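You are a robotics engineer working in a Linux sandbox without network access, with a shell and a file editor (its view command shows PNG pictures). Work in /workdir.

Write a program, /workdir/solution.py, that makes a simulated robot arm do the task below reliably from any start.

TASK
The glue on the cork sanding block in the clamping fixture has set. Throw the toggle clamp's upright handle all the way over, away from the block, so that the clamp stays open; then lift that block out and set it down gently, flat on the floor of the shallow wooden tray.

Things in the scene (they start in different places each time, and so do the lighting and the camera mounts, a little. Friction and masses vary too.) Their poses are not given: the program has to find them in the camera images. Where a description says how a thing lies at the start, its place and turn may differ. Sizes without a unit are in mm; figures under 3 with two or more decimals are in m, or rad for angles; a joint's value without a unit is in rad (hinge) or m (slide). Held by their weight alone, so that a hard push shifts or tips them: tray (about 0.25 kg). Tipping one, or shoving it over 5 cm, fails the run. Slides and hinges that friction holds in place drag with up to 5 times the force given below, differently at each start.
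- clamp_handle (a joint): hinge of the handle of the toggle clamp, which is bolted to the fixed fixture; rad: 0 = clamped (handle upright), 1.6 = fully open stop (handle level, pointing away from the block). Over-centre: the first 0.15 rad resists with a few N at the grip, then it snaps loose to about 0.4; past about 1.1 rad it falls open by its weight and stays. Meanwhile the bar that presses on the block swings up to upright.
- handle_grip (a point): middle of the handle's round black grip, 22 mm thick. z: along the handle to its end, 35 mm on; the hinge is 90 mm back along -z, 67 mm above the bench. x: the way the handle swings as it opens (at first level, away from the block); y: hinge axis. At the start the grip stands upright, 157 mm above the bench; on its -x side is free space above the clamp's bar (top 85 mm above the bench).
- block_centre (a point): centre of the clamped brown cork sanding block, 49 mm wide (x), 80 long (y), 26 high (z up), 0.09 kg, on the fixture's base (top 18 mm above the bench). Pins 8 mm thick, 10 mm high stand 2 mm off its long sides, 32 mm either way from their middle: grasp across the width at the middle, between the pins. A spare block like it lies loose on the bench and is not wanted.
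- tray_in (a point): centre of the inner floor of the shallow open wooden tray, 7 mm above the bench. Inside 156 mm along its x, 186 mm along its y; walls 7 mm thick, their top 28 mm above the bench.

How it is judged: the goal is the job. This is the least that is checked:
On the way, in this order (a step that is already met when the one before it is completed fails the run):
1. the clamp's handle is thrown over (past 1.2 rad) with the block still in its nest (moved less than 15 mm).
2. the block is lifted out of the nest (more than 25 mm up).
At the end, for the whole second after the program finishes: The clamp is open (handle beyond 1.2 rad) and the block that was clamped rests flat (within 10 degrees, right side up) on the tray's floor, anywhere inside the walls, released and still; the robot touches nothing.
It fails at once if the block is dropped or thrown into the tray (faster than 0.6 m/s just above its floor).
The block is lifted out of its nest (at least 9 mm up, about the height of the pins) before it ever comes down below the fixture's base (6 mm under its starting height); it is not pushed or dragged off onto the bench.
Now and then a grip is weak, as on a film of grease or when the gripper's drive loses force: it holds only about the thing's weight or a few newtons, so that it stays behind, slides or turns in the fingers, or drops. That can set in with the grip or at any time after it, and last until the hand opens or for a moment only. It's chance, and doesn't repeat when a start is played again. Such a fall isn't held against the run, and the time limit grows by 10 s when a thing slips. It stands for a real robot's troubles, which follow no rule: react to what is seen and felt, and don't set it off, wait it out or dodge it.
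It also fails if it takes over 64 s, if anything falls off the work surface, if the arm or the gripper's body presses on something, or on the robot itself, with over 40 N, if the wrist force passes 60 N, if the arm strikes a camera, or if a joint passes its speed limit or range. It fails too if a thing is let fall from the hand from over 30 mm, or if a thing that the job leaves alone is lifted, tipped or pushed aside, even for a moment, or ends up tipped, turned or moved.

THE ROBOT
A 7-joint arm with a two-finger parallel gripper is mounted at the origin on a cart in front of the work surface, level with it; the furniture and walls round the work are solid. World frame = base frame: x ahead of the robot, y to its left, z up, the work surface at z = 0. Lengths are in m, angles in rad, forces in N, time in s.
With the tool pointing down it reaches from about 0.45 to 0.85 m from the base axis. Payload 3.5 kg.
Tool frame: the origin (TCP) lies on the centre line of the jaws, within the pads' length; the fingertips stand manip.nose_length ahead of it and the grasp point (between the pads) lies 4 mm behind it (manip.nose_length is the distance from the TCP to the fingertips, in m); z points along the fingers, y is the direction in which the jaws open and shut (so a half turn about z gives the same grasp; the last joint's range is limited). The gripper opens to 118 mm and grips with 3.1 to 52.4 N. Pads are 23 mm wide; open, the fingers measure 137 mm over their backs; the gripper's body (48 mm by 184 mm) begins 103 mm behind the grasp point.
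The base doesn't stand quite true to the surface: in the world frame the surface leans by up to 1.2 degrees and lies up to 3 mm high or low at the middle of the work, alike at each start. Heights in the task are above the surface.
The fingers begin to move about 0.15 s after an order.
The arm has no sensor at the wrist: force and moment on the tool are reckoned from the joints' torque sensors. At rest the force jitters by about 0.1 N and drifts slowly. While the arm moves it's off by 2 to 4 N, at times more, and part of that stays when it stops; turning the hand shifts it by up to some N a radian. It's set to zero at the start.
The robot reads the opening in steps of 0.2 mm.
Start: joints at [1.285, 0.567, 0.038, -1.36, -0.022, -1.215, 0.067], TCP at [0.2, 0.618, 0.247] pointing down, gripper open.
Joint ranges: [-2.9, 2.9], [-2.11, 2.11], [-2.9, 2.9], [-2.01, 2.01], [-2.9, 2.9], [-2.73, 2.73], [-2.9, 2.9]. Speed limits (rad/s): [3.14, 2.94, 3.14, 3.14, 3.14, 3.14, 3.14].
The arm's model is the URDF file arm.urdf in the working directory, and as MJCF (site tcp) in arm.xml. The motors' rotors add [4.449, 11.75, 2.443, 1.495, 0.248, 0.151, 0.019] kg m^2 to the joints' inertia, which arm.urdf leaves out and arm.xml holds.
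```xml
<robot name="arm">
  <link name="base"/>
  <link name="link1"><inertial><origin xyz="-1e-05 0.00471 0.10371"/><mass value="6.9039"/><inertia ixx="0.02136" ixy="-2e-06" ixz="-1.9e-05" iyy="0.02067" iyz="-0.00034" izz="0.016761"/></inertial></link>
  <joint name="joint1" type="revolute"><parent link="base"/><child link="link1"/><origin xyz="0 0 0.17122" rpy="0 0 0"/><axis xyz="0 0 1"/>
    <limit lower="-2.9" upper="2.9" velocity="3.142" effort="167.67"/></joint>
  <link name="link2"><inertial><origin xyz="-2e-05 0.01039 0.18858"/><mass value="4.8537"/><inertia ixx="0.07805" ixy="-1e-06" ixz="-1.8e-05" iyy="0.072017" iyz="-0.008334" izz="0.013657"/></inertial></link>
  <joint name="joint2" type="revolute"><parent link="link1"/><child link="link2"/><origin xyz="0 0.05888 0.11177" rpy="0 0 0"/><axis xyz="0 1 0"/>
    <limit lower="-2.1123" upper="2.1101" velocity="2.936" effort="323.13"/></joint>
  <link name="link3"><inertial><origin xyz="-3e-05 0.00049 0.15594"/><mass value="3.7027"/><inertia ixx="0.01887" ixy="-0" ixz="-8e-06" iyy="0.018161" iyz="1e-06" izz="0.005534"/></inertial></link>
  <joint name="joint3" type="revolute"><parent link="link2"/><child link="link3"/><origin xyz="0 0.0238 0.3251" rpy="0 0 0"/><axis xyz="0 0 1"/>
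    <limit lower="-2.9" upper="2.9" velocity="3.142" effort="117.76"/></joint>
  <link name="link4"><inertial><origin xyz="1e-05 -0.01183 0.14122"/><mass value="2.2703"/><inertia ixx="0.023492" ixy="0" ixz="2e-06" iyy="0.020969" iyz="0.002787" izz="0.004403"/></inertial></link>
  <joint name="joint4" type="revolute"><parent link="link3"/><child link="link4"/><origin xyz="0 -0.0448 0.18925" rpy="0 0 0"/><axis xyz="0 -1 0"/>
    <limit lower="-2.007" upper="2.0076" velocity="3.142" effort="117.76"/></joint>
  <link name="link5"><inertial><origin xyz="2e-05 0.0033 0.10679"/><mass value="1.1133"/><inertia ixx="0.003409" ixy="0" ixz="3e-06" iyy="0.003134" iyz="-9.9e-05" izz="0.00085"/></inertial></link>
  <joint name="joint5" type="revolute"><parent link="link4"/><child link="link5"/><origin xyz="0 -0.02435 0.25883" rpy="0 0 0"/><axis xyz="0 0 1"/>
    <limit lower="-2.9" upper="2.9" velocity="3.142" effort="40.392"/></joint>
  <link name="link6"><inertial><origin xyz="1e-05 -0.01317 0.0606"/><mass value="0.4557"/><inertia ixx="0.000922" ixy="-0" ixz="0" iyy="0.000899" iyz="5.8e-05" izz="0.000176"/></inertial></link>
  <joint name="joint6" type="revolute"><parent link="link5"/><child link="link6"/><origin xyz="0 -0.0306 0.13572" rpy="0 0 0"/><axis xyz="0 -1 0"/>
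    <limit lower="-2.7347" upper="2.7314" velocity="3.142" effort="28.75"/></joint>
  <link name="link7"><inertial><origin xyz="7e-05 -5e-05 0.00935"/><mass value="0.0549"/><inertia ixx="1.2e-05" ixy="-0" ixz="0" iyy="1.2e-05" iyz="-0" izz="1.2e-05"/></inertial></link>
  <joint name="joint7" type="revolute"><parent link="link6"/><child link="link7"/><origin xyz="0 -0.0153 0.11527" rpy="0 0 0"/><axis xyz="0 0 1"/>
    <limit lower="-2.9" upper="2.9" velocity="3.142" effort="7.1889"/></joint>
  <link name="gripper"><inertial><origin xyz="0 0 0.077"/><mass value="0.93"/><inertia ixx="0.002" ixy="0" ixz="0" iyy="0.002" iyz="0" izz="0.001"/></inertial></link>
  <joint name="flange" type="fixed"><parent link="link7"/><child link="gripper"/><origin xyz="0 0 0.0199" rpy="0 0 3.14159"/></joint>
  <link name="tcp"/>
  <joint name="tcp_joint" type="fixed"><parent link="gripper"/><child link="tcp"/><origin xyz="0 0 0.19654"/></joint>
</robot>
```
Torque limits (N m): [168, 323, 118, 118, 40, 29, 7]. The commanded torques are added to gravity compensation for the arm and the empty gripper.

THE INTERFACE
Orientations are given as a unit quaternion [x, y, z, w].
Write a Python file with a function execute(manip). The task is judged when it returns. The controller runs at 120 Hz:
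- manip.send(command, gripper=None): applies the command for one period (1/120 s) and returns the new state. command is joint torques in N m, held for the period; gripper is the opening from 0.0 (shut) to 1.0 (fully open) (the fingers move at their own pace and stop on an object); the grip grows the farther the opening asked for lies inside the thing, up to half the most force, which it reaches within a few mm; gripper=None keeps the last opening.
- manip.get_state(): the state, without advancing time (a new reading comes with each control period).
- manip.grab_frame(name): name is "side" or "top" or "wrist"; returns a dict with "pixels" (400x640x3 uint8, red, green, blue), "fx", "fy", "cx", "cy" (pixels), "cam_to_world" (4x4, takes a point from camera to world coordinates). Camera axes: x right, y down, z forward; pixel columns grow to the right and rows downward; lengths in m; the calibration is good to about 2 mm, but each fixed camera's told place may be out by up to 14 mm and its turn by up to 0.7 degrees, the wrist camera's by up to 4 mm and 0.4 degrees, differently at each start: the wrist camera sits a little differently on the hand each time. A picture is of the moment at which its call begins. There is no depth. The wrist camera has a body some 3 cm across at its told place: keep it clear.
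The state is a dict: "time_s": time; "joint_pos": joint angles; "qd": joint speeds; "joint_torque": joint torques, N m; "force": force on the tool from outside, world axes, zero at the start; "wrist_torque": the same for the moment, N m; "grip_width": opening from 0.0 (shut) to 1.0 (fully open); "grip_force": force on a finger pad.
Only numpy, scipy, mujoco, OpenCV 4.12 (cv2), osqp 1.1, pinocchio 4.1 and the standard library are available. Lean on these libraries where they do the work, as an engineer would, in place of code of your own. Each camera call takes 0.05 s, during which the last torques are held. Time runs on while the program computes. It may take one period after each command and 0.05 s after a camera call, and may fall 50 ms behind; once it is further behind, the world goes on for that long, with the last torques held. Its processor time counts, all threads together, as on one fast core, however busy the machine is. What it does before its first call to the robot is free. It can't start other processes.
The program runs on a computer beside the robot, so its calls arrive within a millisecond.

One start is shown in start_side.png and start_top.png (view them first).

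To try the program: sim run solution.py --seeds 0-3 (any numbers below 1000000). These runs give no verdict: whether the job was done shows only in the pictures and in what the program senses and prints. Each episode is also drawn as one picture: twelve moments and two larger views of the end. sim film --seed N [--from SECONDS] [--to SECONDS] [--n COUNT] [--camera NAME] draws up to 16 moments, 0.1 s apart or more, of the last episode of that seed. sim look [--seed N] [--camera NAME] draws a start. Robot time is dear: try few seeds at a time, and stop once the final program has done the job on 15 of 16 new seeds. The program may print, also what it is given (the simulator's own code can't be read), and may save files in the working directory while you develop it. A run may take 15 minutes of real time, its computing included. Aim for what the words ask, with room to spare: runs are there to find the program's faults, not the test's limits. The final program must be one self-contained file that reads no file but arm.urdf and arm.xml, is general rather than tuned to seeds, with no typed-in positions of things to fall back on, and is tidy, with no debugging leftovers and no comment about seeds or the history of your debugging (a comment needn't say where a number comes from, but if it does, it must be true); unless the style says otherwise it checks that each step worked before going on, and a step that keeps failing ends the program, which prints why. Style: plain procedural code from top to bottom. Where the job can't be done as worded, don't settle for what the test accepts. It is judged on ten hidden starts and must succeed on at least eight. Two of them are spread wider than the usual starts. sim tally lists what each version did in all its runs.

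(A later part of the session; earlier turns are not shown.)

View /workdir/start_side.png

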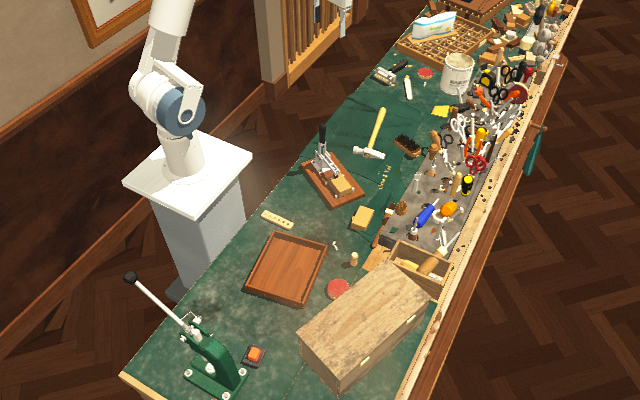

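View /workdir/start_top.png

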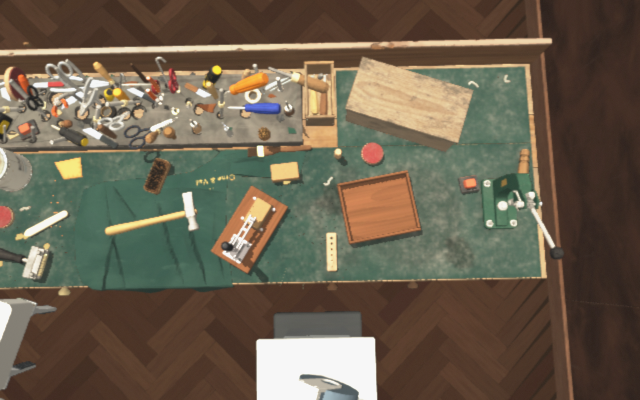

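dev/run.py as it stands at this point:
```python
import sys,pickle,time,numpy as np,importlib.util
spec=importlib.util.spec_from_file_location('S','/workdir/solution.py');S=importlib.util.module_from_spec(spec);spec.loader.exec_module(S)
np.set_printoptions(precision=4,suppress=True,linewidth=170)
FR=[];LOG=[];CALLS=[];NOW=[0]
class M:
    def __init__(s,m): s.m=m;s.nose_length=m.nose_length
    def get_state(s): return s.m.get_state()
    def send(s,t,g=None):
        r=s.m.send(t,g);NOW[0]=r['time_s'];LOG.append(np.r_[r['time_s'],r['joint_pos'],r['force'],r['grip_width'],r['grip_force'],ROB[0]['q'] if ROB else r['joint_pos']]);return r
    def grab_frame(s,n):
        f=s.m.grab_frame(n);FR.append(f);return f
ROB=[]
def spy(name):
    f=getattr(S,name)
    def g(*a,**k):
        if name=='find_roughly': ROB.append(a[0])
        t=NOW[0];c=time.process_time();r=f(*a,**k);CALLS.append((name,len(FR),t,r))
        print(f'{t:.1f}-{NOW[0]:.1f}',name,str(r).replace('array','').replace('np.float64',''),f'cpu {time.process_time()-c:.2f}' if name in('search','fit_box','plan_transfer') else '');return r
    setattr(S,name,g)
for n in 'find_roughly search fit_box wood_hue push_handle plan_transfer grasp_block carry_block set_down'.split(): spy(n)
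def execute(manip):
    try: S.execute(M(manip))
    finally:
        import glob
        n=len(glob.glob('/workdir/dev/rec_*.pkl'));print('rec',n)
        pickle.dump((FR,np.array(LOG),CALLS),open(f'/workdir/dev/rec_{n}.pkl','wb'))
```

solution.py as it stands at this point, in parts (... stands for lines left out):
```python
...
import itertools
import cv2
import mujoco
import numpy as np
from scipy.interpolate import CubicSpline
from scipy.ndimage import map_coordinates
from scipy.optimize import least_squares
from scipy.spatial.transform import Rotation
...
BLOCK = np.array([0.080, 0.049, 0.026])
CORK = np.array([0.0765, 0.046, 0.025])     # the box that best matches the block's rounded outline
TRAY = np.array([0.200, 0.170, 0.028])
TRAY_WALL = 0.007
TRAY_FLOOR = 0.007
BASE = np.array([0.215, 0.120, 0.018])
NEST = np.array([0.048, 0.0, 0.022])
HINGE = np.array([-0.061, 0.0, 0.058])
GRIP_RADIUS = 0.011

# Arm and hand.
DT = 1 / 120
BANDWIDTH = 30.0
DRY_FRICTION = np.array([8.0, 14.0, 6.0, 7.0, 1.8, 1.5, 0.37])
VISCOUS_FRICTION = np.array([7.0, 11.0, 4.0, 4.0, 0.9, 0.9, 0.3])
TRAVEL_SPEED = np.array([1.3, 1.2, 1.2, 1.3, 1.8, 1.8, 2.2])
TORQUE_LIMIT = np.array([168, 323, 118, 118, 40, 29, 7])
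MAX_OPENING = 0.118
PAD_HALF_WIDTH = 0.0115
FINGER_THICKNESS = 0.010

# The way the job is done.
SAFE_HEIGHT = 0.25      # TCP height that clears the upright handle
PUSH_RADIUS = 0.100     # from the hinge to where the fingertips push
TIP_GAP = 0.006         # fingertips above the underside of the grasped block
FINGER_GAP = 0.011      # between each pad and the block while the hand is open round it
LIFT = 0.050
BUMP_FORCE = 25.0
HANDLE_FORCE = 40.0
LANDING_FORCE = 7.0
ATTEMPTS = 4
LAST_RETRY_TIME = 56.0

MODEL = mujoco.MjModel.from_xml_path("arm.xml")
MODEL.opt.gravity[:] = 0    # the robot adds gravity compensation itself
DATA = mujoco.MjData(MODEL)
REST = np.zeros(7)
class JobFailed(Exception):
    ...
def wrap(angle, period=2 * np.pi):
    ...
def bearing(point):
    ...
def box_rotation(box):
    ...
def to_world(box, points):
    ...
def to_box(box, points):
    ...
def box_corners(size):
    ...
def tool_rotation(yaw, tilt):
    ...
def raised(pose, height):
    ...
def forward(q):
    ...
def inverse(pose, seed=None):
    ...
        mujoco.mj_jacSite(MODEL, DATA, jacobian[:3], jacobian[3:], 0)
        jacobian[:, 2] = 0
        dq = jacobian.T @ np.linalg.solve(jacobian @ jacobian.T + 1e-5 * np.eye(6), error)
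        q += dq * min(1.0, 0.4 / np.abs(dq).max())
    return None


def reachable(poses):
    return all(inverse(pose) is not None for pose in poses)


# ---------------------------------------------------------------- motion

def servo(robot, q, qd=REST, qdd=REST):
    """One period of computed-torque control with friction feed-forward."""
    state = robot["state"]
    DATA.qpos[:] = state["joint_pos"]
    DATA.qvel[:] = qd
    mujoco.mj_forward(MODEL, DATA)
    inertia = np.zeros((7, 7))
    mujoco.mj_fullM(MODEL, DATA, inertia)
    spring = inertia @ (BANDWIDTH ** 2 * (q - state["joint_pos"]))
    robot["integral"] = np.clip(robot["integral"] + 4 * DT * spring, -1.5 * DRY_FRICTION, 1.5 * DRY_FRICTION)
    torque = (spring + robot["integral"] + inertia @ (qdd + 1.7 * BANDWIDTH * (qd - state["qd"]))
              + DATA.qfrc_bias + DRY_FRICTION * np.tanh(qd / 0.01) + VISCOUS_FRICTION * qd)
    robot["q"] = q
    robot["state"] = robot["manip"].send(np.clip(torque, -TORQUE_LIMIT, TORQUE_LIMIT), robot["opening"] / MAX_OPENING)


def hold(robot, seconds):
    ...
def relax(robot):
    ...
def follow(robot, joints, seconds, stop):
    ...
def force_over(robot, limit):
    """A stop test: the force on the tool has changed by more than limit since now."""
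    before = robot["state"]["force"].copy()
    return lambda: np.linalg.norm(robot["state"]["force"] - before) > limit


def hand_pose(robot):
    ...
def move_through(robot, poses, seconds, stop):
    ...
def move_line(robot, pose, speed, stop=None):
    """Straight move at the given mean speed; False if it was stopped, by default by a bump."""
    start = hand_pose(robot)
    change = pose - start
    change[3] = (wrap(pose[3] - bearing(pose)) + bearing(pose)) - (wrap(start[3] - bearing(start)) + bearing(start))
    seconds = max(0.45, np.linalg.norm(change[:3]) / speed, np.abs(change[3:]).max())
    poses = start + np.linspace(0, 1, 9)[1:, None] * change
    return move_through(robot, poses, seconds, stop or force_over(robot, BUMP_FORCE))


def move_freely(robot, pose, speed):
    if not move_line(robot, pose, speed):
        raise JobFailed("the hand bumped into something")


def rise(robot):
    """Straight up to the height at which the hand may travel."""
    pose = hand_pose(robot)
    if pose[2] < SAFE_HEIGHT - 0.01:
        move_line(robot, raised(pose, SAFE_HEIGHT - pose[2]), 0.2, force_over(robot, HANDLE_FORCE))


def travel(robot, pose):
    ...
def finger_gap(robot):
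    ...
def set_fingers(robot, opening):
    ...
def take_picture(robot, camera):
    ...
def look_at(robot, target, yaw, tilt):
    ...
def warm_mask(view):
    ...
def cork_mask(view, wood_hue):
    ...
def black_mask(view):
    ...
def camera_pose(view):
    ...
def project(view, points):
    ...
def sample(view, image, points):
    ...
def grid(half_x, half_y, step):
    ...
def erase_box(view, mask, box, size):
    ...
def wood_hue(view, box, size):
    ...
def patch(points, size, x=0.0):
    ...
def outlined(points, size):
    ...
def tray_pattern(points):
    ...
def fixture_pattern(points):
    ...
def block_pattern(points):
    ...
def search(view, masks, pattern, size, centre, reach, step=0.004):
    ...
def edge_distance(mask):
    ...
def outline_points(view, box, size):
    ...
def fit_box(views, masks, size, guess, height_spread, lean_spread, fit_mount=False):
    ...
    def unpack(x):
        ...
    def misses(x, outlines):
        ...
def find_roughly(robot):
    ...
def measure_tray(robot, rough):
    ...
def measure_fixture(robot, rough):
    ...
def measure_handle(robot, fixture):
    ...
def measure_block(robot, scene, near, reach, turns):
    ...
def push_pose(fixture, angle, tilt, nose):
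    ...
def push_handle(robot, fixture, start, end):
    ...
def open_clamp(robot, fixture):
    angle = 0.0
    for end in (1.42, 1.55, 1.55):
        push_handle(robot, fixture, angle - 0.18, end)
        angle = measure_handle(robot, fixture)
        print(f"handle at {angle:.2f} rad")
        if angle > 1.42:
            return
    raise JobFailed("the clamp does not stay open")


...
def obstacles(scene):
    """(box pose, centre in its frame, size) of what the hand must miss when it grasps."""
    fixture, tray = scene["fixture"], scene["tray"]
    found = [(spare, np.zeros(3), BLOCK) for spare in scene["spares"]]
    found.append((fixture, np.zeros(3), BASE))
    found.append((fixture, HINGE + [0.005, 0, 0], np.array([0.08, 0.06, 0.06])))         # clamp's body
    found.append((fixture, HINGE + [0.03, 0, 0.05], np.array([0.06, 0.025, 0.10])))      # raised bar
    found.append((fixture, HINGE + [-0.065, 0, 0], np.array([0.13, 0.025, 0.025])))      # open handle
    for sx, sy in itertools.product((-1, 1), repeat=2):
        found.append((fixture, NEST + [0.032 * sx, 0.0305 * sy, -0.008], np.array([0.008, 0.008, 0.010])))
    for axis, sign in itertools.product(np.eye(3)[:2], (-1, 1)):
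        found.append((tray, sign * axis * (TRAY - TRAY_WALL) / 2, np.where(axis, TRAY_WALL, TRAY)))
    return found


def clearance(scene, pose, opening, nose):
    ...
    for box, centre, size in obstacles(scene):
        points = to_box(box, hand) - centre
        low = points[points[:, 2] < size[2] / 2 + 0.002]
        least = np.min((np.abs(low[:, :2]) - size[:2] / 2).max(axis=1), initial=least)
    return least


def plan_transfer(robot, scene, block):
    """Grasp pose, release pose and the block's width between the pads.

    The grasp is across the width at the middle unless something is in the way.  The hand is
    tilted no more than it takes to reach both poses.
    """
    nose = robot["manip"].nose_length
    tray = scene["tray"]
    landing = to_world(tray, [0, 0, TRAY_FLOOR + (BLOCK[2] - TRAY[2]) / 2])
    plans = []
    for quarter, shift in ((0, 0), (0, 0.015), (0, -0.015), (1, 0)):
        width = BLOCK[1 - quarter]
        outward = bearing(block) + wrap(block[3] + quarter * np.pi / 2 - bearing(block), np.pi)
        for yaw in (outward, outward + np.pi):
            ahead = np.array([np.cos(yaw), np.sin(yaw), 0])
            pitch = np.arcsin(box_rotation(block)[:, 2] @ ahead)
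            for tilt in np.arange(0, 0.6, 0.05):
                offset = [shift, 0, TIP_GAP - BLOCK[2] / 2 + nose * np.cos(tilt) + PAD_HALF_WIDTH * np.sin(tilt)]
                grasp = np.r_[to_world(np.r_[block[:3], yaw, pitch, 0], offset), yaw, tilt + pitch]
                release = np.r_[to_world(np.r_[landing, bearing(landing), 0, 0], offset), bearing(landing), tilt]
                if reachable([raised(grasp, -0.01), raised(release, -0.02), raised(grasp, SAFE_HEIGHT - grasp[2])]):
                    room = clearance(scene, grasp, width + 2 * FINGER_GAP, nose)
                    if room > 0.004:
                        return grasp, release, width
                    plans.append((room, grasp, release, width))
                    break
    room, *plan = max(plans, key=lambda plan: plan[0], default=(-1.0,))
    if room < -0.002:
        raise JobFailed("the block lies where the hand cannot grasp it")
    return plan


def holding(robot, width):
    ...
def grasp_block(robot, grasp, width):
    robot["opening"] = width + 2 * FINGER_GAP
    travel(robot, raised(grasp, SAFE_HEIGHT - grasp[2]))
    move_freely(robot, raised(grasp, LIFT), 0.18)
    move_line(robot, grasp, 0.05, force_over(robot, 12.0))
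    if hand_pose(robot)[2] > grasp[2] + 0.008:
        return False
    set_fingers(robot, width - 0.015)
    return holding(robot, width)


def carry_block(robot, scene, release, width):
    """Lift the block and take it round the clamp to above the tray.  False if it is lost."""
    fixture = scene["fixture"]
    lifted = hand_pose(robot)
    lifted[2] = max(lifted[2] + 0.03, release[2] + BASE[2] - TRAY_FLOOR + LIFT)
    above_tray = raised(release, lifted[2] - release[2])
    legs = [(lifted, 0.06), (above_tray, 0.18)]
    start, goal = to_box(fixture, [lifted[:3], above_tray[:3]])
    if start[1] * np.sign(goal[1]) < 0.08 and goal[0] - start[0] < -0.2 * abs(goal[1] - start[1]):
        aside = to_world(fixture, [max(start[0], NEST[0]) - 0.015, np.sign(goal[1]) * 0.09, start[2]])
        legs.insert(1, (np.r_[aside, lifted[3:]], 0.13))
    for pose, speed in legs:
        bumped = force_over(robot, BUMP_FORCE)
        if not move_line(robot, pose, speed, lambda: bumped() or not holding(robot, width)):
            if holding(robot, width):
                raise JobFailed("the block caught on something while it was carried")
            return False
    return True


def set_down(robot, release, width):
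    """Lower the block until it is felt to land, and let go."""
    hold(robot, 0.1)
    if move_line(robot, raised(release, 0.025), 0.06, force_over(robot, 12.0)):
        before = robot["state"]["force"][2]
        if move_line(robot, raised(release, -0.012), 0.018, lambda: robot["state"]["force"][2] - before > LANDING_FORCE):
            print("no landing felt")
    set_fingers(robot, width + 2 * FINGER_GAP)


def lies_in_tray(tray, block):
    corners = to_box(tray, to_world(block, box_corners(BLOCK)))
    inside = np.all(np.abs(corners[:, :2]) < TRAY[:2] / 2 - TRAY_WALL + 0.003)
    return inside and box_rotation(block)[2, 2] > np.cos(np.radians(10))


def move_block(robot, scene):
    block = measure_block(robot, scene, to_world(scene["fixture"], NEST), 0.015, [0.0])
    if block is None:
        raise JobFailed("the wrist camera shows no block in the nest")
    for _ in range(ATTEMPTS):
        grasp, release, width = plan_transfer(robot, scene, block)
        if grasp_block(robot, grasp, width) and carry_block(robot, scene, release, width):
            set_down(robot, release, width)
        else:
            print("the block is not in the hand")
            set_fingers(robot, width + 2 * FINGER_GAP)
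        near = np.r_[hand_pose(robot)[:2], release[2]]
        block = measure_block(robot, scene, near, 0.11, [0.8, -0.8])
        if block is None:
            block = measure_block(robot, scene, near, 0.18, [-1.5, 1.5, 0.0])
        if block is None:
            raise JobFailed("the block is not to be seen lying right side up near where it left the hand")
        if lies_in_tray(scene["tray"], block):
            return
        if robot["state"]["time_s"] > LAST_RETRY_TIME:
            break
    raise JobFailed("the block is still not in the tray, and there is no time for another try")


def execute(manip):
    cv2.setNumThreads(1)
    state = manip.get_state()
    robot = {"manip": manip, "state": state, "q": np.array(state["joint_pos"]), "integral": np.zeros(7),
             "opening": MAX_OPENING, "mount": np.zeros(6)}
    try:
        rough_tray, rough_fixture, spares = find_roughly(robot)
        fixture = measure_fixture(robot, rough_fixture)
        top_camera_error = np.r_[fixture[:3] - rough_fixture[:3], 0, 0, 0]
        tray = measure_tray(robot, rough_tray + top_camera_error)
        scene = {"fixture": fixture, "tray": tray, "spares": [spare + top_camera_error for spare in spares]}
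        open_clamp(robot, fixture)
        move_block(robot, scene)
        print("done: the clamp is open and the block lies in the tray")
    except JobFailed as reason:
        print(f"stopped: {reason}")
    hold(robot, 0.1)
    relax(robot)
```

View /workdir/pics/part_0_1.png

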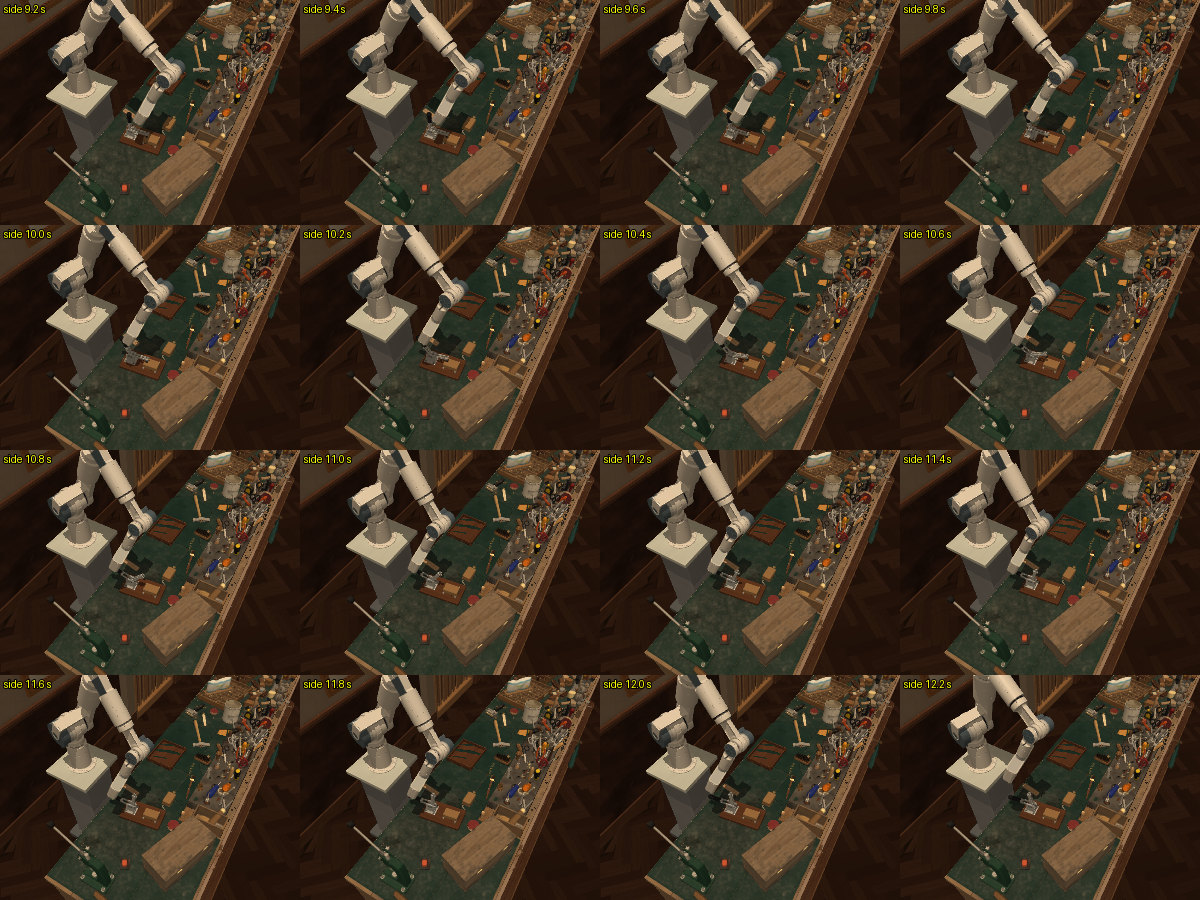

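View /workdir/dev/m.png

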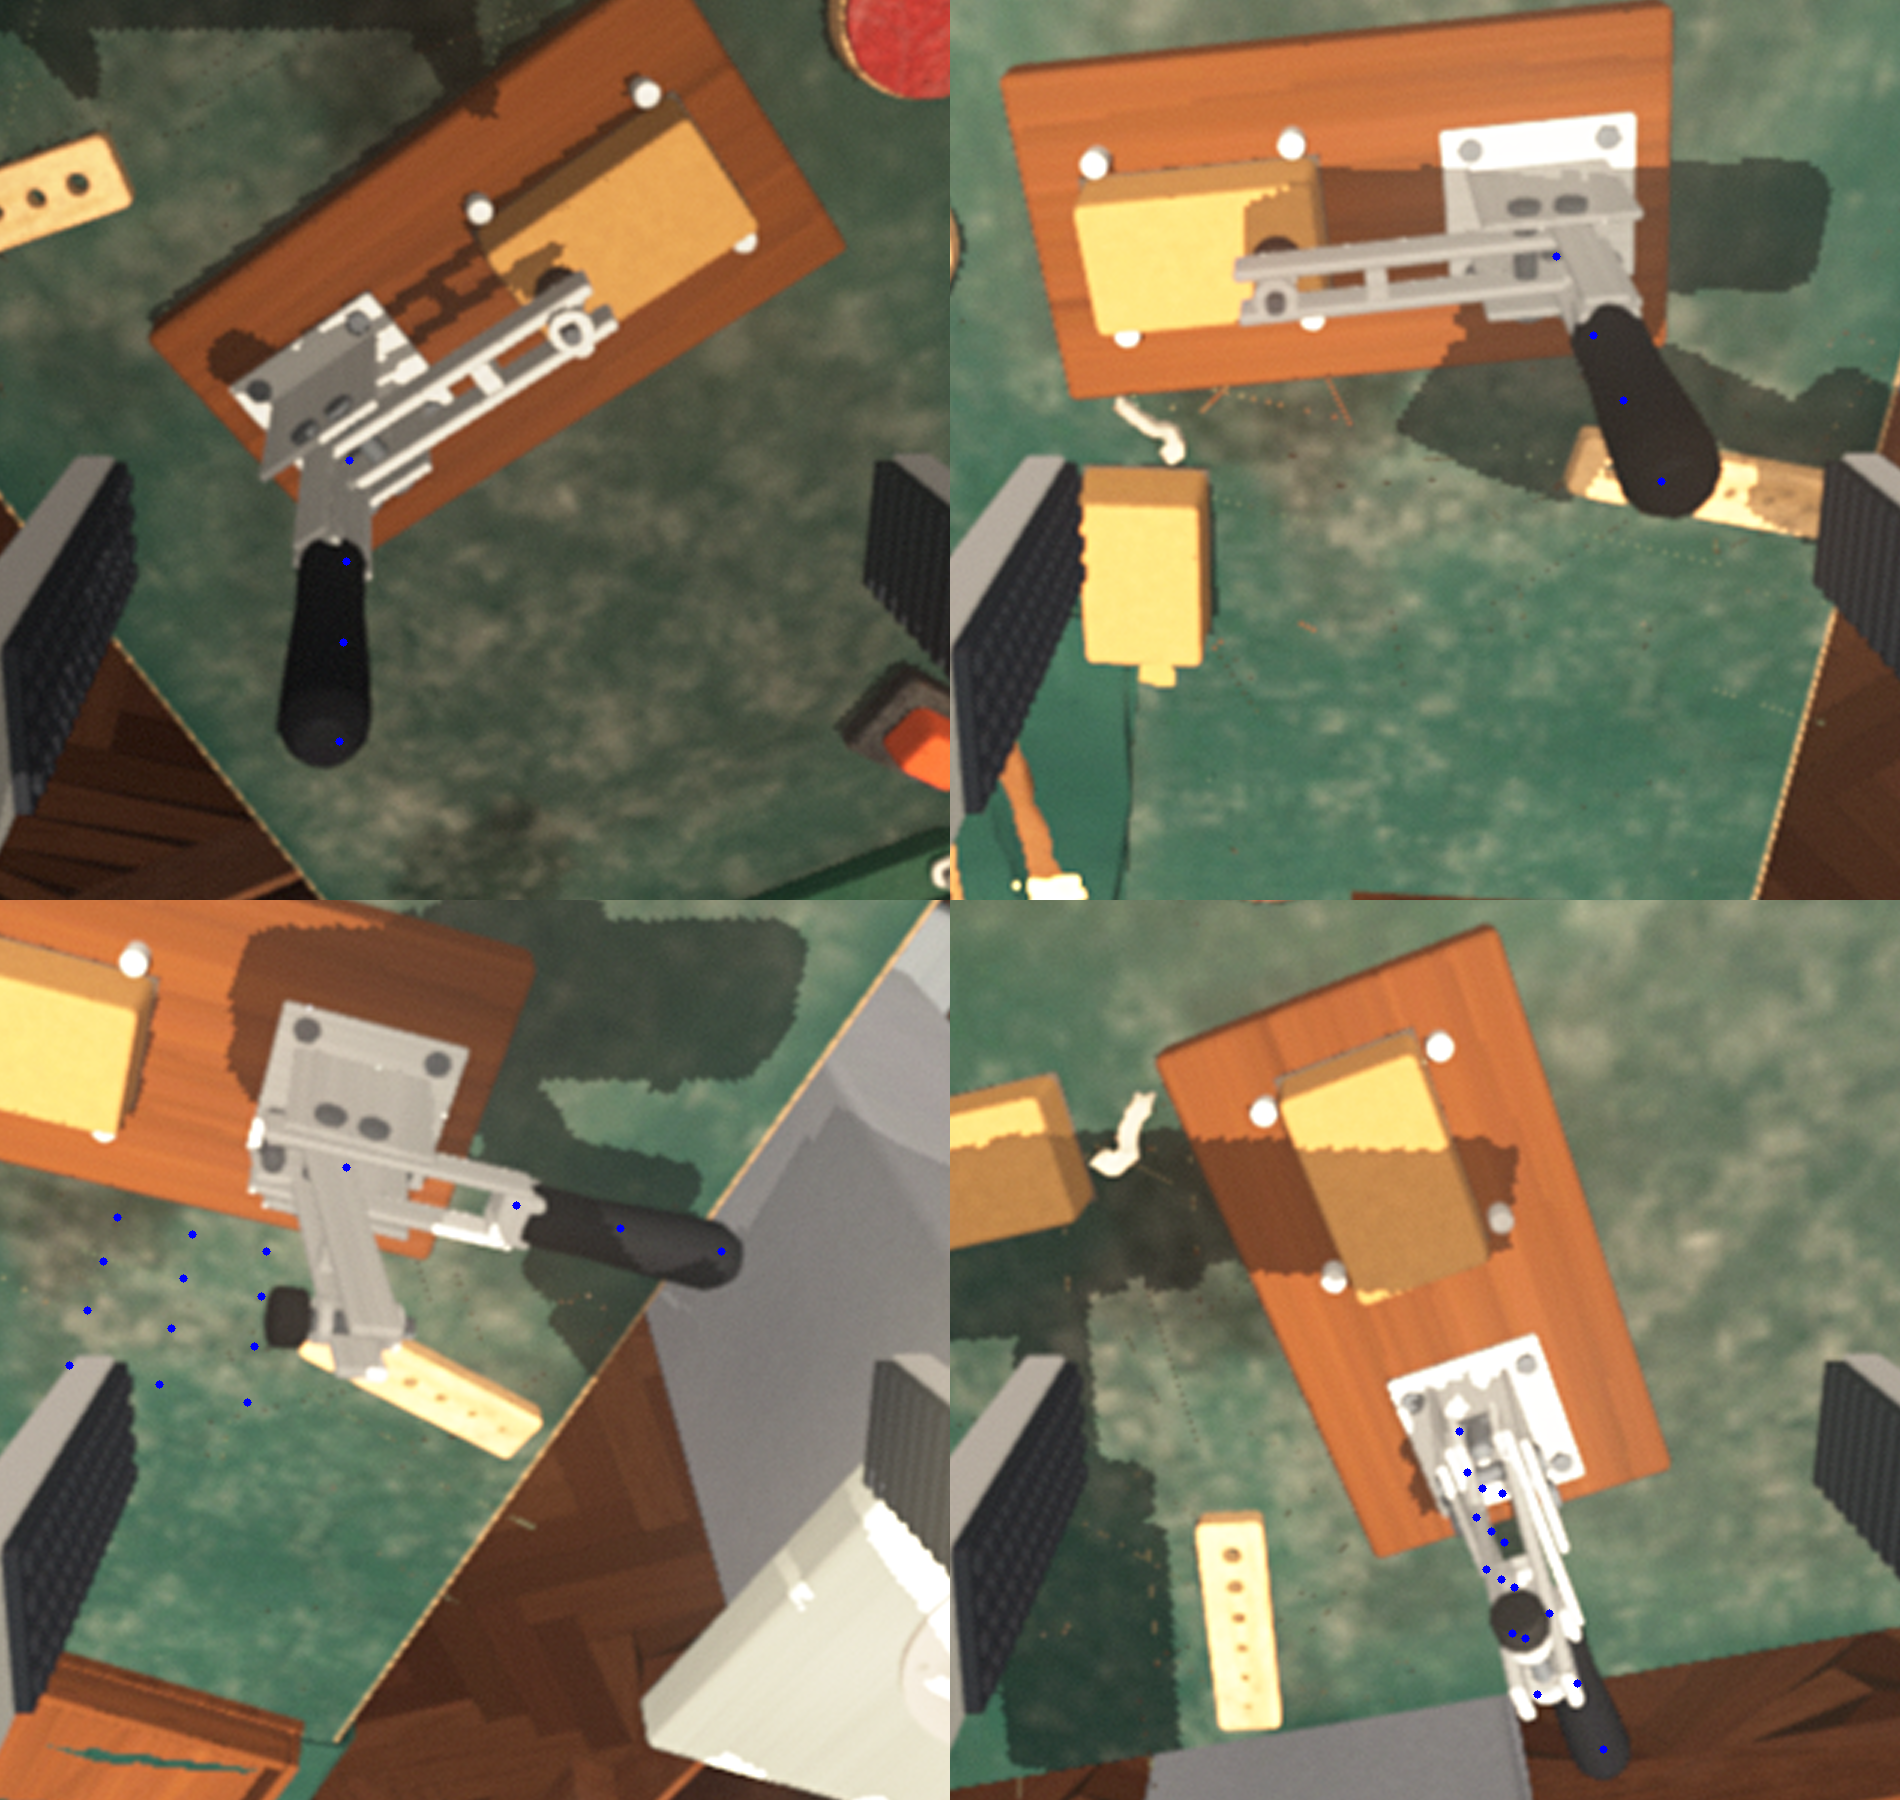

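```bash
cd /workdir; python3 - <<'E'
s=open('solution.py').read()
def rep(a,b):
    global s
    assert a in s,a
    s=s.replace(a,b)
def between(a,b,new):
    global s
    i=s.index(a);j=s.index(b,i);s=s[:i]+new+s[j:]
rep("HINGE = np.array([-0.061","HINGE = np.array([-0.0665")
rep("PUSH_RADIUS = 0.100 ","PUSH_RADIUS = 0.103 ")
rep("BUMP_FORCE = 25.0\nHANDLE_FORCE = 40.0\nLANDING_FORCE = 7.0","BUMP_FORCE = 28.0\nTOUCH_FORCE = 12.0\nLANDING_FORCE = 8.0")
rep("MAX_OPENING = 0.118\n","EASY_RADIUS = 0.53      # beyond this distance from the base the upright hand reaches the bench\nMAX_OPENING = 0.118\n")
rep("0.2, force_over(robot, HANDLE_FORCE))","0.2)")
rep("HANDLE_FORCE","BUMP_FORCE")
rep("force_over(robot, 12.0)","force_over(robot, TOUCH_FORCE)")
rep('''robot["opening"] / MAX_OPENING)
''','''robot["opening"] / MAX_OPENING)
    robot["force"] = 0.7 * robot["force"] + 0.3 * robot["state"]["force"]
''')
rep('''before = robot["state"]["force"].copy()
    return lambda: np.linalg.norm(robot["state"]["force"] - before)''','''before = robot["force"]
    return lambda: np.linalg.norm(robot["force"] - before)''')
rep('''"opening": MAX_OPENING, "mount"''','''"force": np.zeros(3), "opening": MAX_OPENING, "mount"''')
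rep('''def reachable(poses):''','''def line(start, end):
    """Hand poses along a straight line, bent outward where it would pass too near the base."""
    ends = np.array([start, end])
    for pose in ends:
        pose[3] = bearing(pose) + wrap(pose[3] - bearing(pose))
    poses = np.linspace(*ends, 9)[1:]
    least = np.minimum(np.linspace(*np.hypot(*ends.T[:2]), 9)[1:], EASY_RADIUS)
    poses[:, :2] *= np.maximum(least / np.hypot(*poses.T[:2]), 1)[:, None]
    return poses


def reachable(poses):''')
between("    change = pose - start","\n\ndef move_freely",'''    seconds = max(0.45, np.linalg.norm(pose[:3] - start[:3]) / speed, abs(wrap(pose[3] - start[3])))
    return move_through(robot, line(start, pose), seconds, stop or force_over(robot, BUMP_FORCE))
''')
rep("for end in (1.42, 1.55, 1.55):","for end in (1.3, 1.5, 1.55):")
rep("HINGE + [0.005, 0, 0], np.array([0.08, 0.06, 0.06])))         #","HINGE + [0, 0, -0.02], np.array([0.06, 0.06, 0.06])))         #")
rep("HINGE + [0.03, 0, 0.05], np.array([0.06, 0.025, 0.10])))      #","HINGE + [0.006, 0, 0.06], np.array([0.04, 0.025, 0.10])))     #")
rep('''def plan_transfer(''','''def carry_route(fixture, grasp, release):
    """Hand poses from above the grasp to above the release, with a step aside if the clamp is between."""
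    height = max(grasp[2] + 0.03, release[2] + BASE[2] - TRAY_FLOOR + LIFT)
    route = [raised(pose, height - pose[2]) for pose in (grasp, release)]
    start, goal = to_box(fixture, [pose[:3] for pose in route])
    side = np.sign(goal[1])
    if side * start[1] < 0.08 and start[0] - goal[0] > 0.45 * abs(goal[1] - start[1]):
        route.insert(1, np.r_[to_world(fixture, [start[0] - 0.03, side * 0.09, start[2]]), grasp[3:]])
    return route


def can_transfer(fixture, grasp, release):
    route = carry_route(fixture, grasp, release)
    return (reachable([raised(grasp, -0.005), raised(release, -0.015), raised(grasp, SAFE_HEIGHT - grasp[2])])
            and all(reachable(line(a, b)) for a, b in zip(route, route[1:])))


def plan_transfer(''')
rep("if reachable([raised(grasp, -0.01), raised(release, -0.02), raised(grasp, SAFE_HEIGHT - grasp[2])]):",'if can_transfer(scene["fixture"], grasp, release):')
between("def carry_block","def lies_in_tray",'''def carry_block(robot, route, width):
    """Lift the block and take it along the route.  False if it is lost on the way."""
    for pose, speed in zip(route, (0.05, 0.15, 0.15)):
        bumped = force_over(robot, BUMP_FORCE)
        if not move_line(robot, pose, speed, lambda: bumped() or not holding(robot, width)):
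            if holding(robot, width):
                raise JobFailed("the block caught on something while it was carried")
            return False
    return True


def set_down(robot, release, width):
    """Lower the block until it is felt to land, and let go."""
    move_line(robot, raised(release, 0.025), 0.05, force_over(robot, TOUCH_FORCE))
    hold(robot, 0.1)
    in_the_air = robot["force"][2]
    for _ in range(3):
        if move_line(robot, raised(release, -0.012), 0.016,
                     lambda: robot["force"][2] - in_the_air > LANDING_FORCE or not holding(robot, width)):
            print("no landing was felt")
            break
        hold(robot, 0.1)
        if robot["force"][2] - in_the_air > LANDING_FORCE / 2 or not holding(robot, width):
            break
    set_fingers(robot, width + 2 * FINGER_GAP)


''')
rep('''        if grasp_block(robot, grasp, width) and carry_block(robot, scene, release, width):''','''        route = carry_route(scene["fixture"], grasp, release)
        if grasp_block(robot, grasp, width) and carry_block(robot, route, width):''')
open('solution.py','w').write(s)
E
sim run dev/run.py --seeds 11-12; sim run dev/run.py --seeds 7
```

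```text
seed 11: ran (30.76 s, 0.81 s of it while the program computed)
  peaks (forces smoothed over 0.04 s; joint_speed as a share of its limit): {'wrist_N': 26.59, 'joint_speed': 0.7}
  printed:
    0.0-0.0 search (([ 0.496 , -0.196 ,  0.012 , -1.6755,  0.    ,  0.    ]), 0.8232826590538025) cpu 0.23
    0.0-0.0 wood_hue 22.983713 
    0.0-0.0 search (([ 0.436 ,  0.148 ,  0.012 , -0.2094,  0.    ,  0.    ]), 0.8216167688369751) cpu 0.22
    0.0-0.0 search (([ 0.54  , -0.012 ,  0.012 , -1.1519,  0.    ,  0.    ]), 0.856903612613678) cpu 0.03
    0.0-0.0 find_roughly (([ 0.496 , -0.196 ,  0.012 , -1.6755,  0.    ,  0.    ]), ([ 0.436 ,  0.148 ,  0.012 , -0.2094,  0.    ,  0.    ]), [([ 0.54  , -0.012 ,  0.012 , -1.1519,  0.    ,  0.    ])]) 
    3.8-3.8 wood_hue 22.419533 
    3.8-3.8 search (([ 0.452 ,  0.144 ,  0.009 , -0.2094,  0.    ,  0.    ]), 0.8492335081100464) cpu 0.06
    3.8-3.8 fit_box (([ 0.4535,  0.1495,  0.0085, -0.1745, -0.0002, -0.0002]), ([-0.0024, -0.0032, -0.002 ,  0.002 , -0.0008, -0.0004]), (0.9615384615384616)) cpu 0.17
    5.1-5.1 search (([ 0.5135, -0.1945,  0.014 , -1.6755,  0.    ,  0.    ]), 0.8435989022254944) cpu 0.06
    5.1-5.1 fit_box (([ 0.5145, -0.1952,  0.0182, -1.7202,  0.0001, -0.0003]), ([-0.0024, -0.0032, -0.002 ,  0.002 , -0.0008, -0.0004]), (1.0)) cpu 0.02
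    5.1-10.3 push_handle None 
    handle at 1.30 rad
    11.2-15.3 push_handle None 
    handle at 1.62 rad
    17.0-17.0 search (([ 0.5037,  0.1441,  0.0305, -0.1047,  0.    ,  0.    ]), 0.851757824420929) cpu 0.02
    17.0-17.0 fit_box (([ 0.501 ,  0.1423,  0.0309, -0.1685,  0.0001,  0.001 ]), ([-0.0024, -0.0032, -0.002 ,  0.002 , -0.0008, -0.0004]), (1.0)) cpu 0.02
    17.0-17.0 plan_transfer (([ 0.501 ,  0.1423,  0.0319, -0.1685,  0.0001]), ([ 0.5145, -0.1952,  0.0252, -0.3627,  0.    ]), (0.049)) cpu 0.00
    17.0-20.0 grasp_block True 
    20.0-23.3 carry_block True 
    23.3-26.1 set_down None 
    29.3-29.3 search (([ 0.5145, -0.1979,  0.0252, -0.3142,  0.    ,  0.    ]), 0.8395684361457825) cpu 0.01
    29.3-29.3 fit_box (([ 0.514 , -0.1949,  0.0246, -0.368 , -0.0116, -0.0221]), ([-0.0024, -0.0032, -0.002 ,  0.002 , -0.0008, -0.0004]), (1.0)) cpu 0.03
    done: the clamp is open and the block lies in the tray
    rec 1
seed 12: ran (35.7 s, 0.74 s of it while the program computed)
  peaks (forces smoothed over 0.04 s; joint_speed as a share of its limit): {'wrist_N': 24.41, 'joint_speed': 0.71}
  printed:
    0.0-0.0 search (([ 0.572 ,  0.26  ,  0.012 , -1.6755,  0.    ,  0.    ]), 0.7186926603317261) cpu 0.23
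    0.0-0.0 wood_hue 23.662277 
    0.0-0.0 search (([ 0.444 , -0.324 ,  0.012 , -0.2094,  0.    ,  0.    ]), 0.7628119587898254) cpu 0.21
    0.0-0.0 search (([ 0.528 , -0.02  ,  0.012 , -1.4661,  0.    ,  0.    ]), 0.8605180978775024) cpu 0.03
    0.0-0.0 find_roughly (([ 0.572 ,  0.26  ,  0.012 , -1.6755,  0.    ,  0.    ]), ([ 0.444 , -0.324 ,  0.012 , -0.2094,  0.    ,  0.    ]), [([ 0.528 , -0.02  ,  0.012 , -1.4661,  0.    ,  0.    ])]) 
    5.3-5.3 wood_hue 26.484373 
    5.3-5.3 search (([ 0.444 , -0.332 ,  0.009 , -0.2094,  0.    ,  0.    ]), 0.7758393287658691) cpu 0.06
    5.3-5.3 fit_box (([ 0.4471, -0.3345,  0.0141, -0.1642,  0.0011,  0.0001]), ([ 0.0001, -0.0012,  0.0007,  0.0006,  0.0001,  0.0003]), (0.9658119658119658)) cpu 0.12
    7.5-7.5 search (([ 0.5711,  0.2535,  0.014 , -1.6755,  0.    ,  0.    ]), 0.7734498977661133) cpu 0.06
    7.5-7.5 fit_box (([ 0.5728,  0.2531,  0.0121, -1.7269, -0.0003, -0.    ]), ([ 0.0001, -0.0012,  0.0007,  0.0006,  0.0001,  0.0003]), (1.0)) cpu 0.04
    7.5-13.3 push_handle None 
    handle at 1.27 rad
    14.2-18.4 push_handle None 
    handle at 1.48 rad
    20.2-20.2 search (([ 0.4944, -0.3424,  0.036 , -0.2094,  0.    ,  0.    ]), 0.9159159064292908) cpu 0.02
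    20.2-20.2 fit_box (([ 0.4921, -0.3412,  0.0358, -0.1754, -0.0008,  0.0001]), ([ 0.0001, -0.0012,  0.0007,  0.0006,  0.0001,  0.0003]), (0.9444444444444444)) cpu 0.02
    20.2-20.2 plan_transfer (([ 0.4921, -0.3412,  0.0368, -0.1754, -0.0008]), ([0.5728, 0.2531, 0.0191, 0.4161, 0.    ]), (0.049)) cpu 0.00
    20.2-23.2 grasp_block True 
    23.2-28.0 carry_block True 
    28.0-30.9 set_down None 
    34.2-34.2 search (([ 0.5757,  0.2536,  0.0191, -2.7227,  0.    ,  0.    ]), 0.9101585745811462) cpu 0.01
    34.2-34.2 fit_box (([ 0.5736,  0.2539,  0.0163, -2.7125, -0.046 , -0.0056]), ([ 0.0001, -0.0012,  0.0007,  0.0006,  0.0001,  0.0003]), (0.6888888888888889)) cpu 0.04
    done: the clamp is open and the block lies in the tray
    rec 2
seed 11 drawn, picture: /workdir/pics/film_6_11.png
seed 12 drawn, picture: /workdir/pics/film_6_12.png
2 run
seed 7: ran (35.11 s, 0.71 s of it while the program computed)
  peaks (forces smoothed over 0.04 s; joint_speed as a share of its limit): {'wrist_N': 13.48, 'joint_speed': 0.71}
  printed:
    0.0-0.0 search (([ 0.436 ,  0.24  ,  0.012 , -1.4661,  0.    ,  0.    ]), 0.8383841514587402) cpu 0.24
    0.0-0.0 wood_hue 22.020311 
    0.0-0.0 search (([ 0.488 , -0.272 ,  0.012 , -0.6283,  0.    ,  0.    ]), 0.7493285536766052) cpu 0.22
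    0.0-0.0 search (([ 0.556 , -0.064 ,  0.012 , -1.2566,  0.    ,  0.    ]), 0.8821955919265747) cpu 0.03
    0.0-0.0 find_roughly (([ 0.436 ,  0.24  ,  0.012 , -1.4661,  0.    ,  0.    ]), ([ 0.488 , -0.272 ,  0.012 , -0.6283,  0.    ,  0.    ]), [([ 0.556 , -0.064 ,  0.012 , -1.2566,  0.    ,  0.    ])]) 
    5.2-5.2 wood_hue 21.865791 
    5.2-5.2 search (([ 0.48 , -0.268,  0.009, -0.733,  0.   ,  0.   ]), 0.8064450621604919) cpu 0.06
    5.2-5.2 fit_box (([ 0.4838, -0.271 ,  0.0133, -0.6818,  0.0005, -0.001 ]), ([ 0.0003, -0.0026,  0.0003,  0.0016,  0.0003, -0.0002]), (0.9529914529914529)) cpu 0.09
    7.3-7.3 search (([ 0.4318,  0.241 ,  0.014 , -1.4661,  0.    ,  0.    ]), 0.8831653594970703) cpu 0.06
    7.3-7.3 fit_box (([ 0.4333,  0.2412,  0.0132, -1.4382, -0.0001, -0.0003]), ([ 0.0003, -0.0026,  0.0003,  0.0016,  0.0003, -0.0002]), (1.0)) cpu 0.02
    7.3-13.1 push_handle None 
    handle at 1.33 rad
    14.1-18.2 push_handle None 
    handle at 1.50 rad
    19.9-19.9 search (([ 0.5241, -0.3013,  0.0353, -0.6283,  0.    ,  0.    ]), 0.8574007749557495) cpu 0.02
    19.9-19.9 fit_box (([ 0.5212, -0.3007,  0.0356, -0.6705, -0.    , -0.0003]), ([ 0.0003, -0.0026,  0.0003,  0.0016,  0.0003, -0.0002]), (1.0)) cpu 0.02
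    19.9-19.9 plan_transfer (([ 0.5212, -0.3007,  0.0371, -0.6705,  0.05  ]), ([0.4333, 0.2412, 0.0207, 0.5079, 0.05  ]), (0.049)) cpu 0.00
    19.9-22.9 grasp_block True 
    22.9-27.6 carry_block True 
    27.6-30.4 set_down None 
    33.6-33.6 search (([ 0.4367,  0.2381,  0.0207, -2.618 ,  0.    ,  0.    ]), 0.8476234674453735) cpu 0.01
    33.6-33.6 fit_box (([ 0.4331,  0.2403,  0.0163, -2.6322,  0.023 ,  0.0233]), ([ 0.0003, -0.0026,  0.0003,  0.0016,  0.0003, -0.0002]), (0.9111111111111111)) cpu 0.05
    done: the clamp is open and the block lies in the tray
    rec 3
seed 7 drawn, picture: /workdir/pics/film_7_7.png
1 run
```

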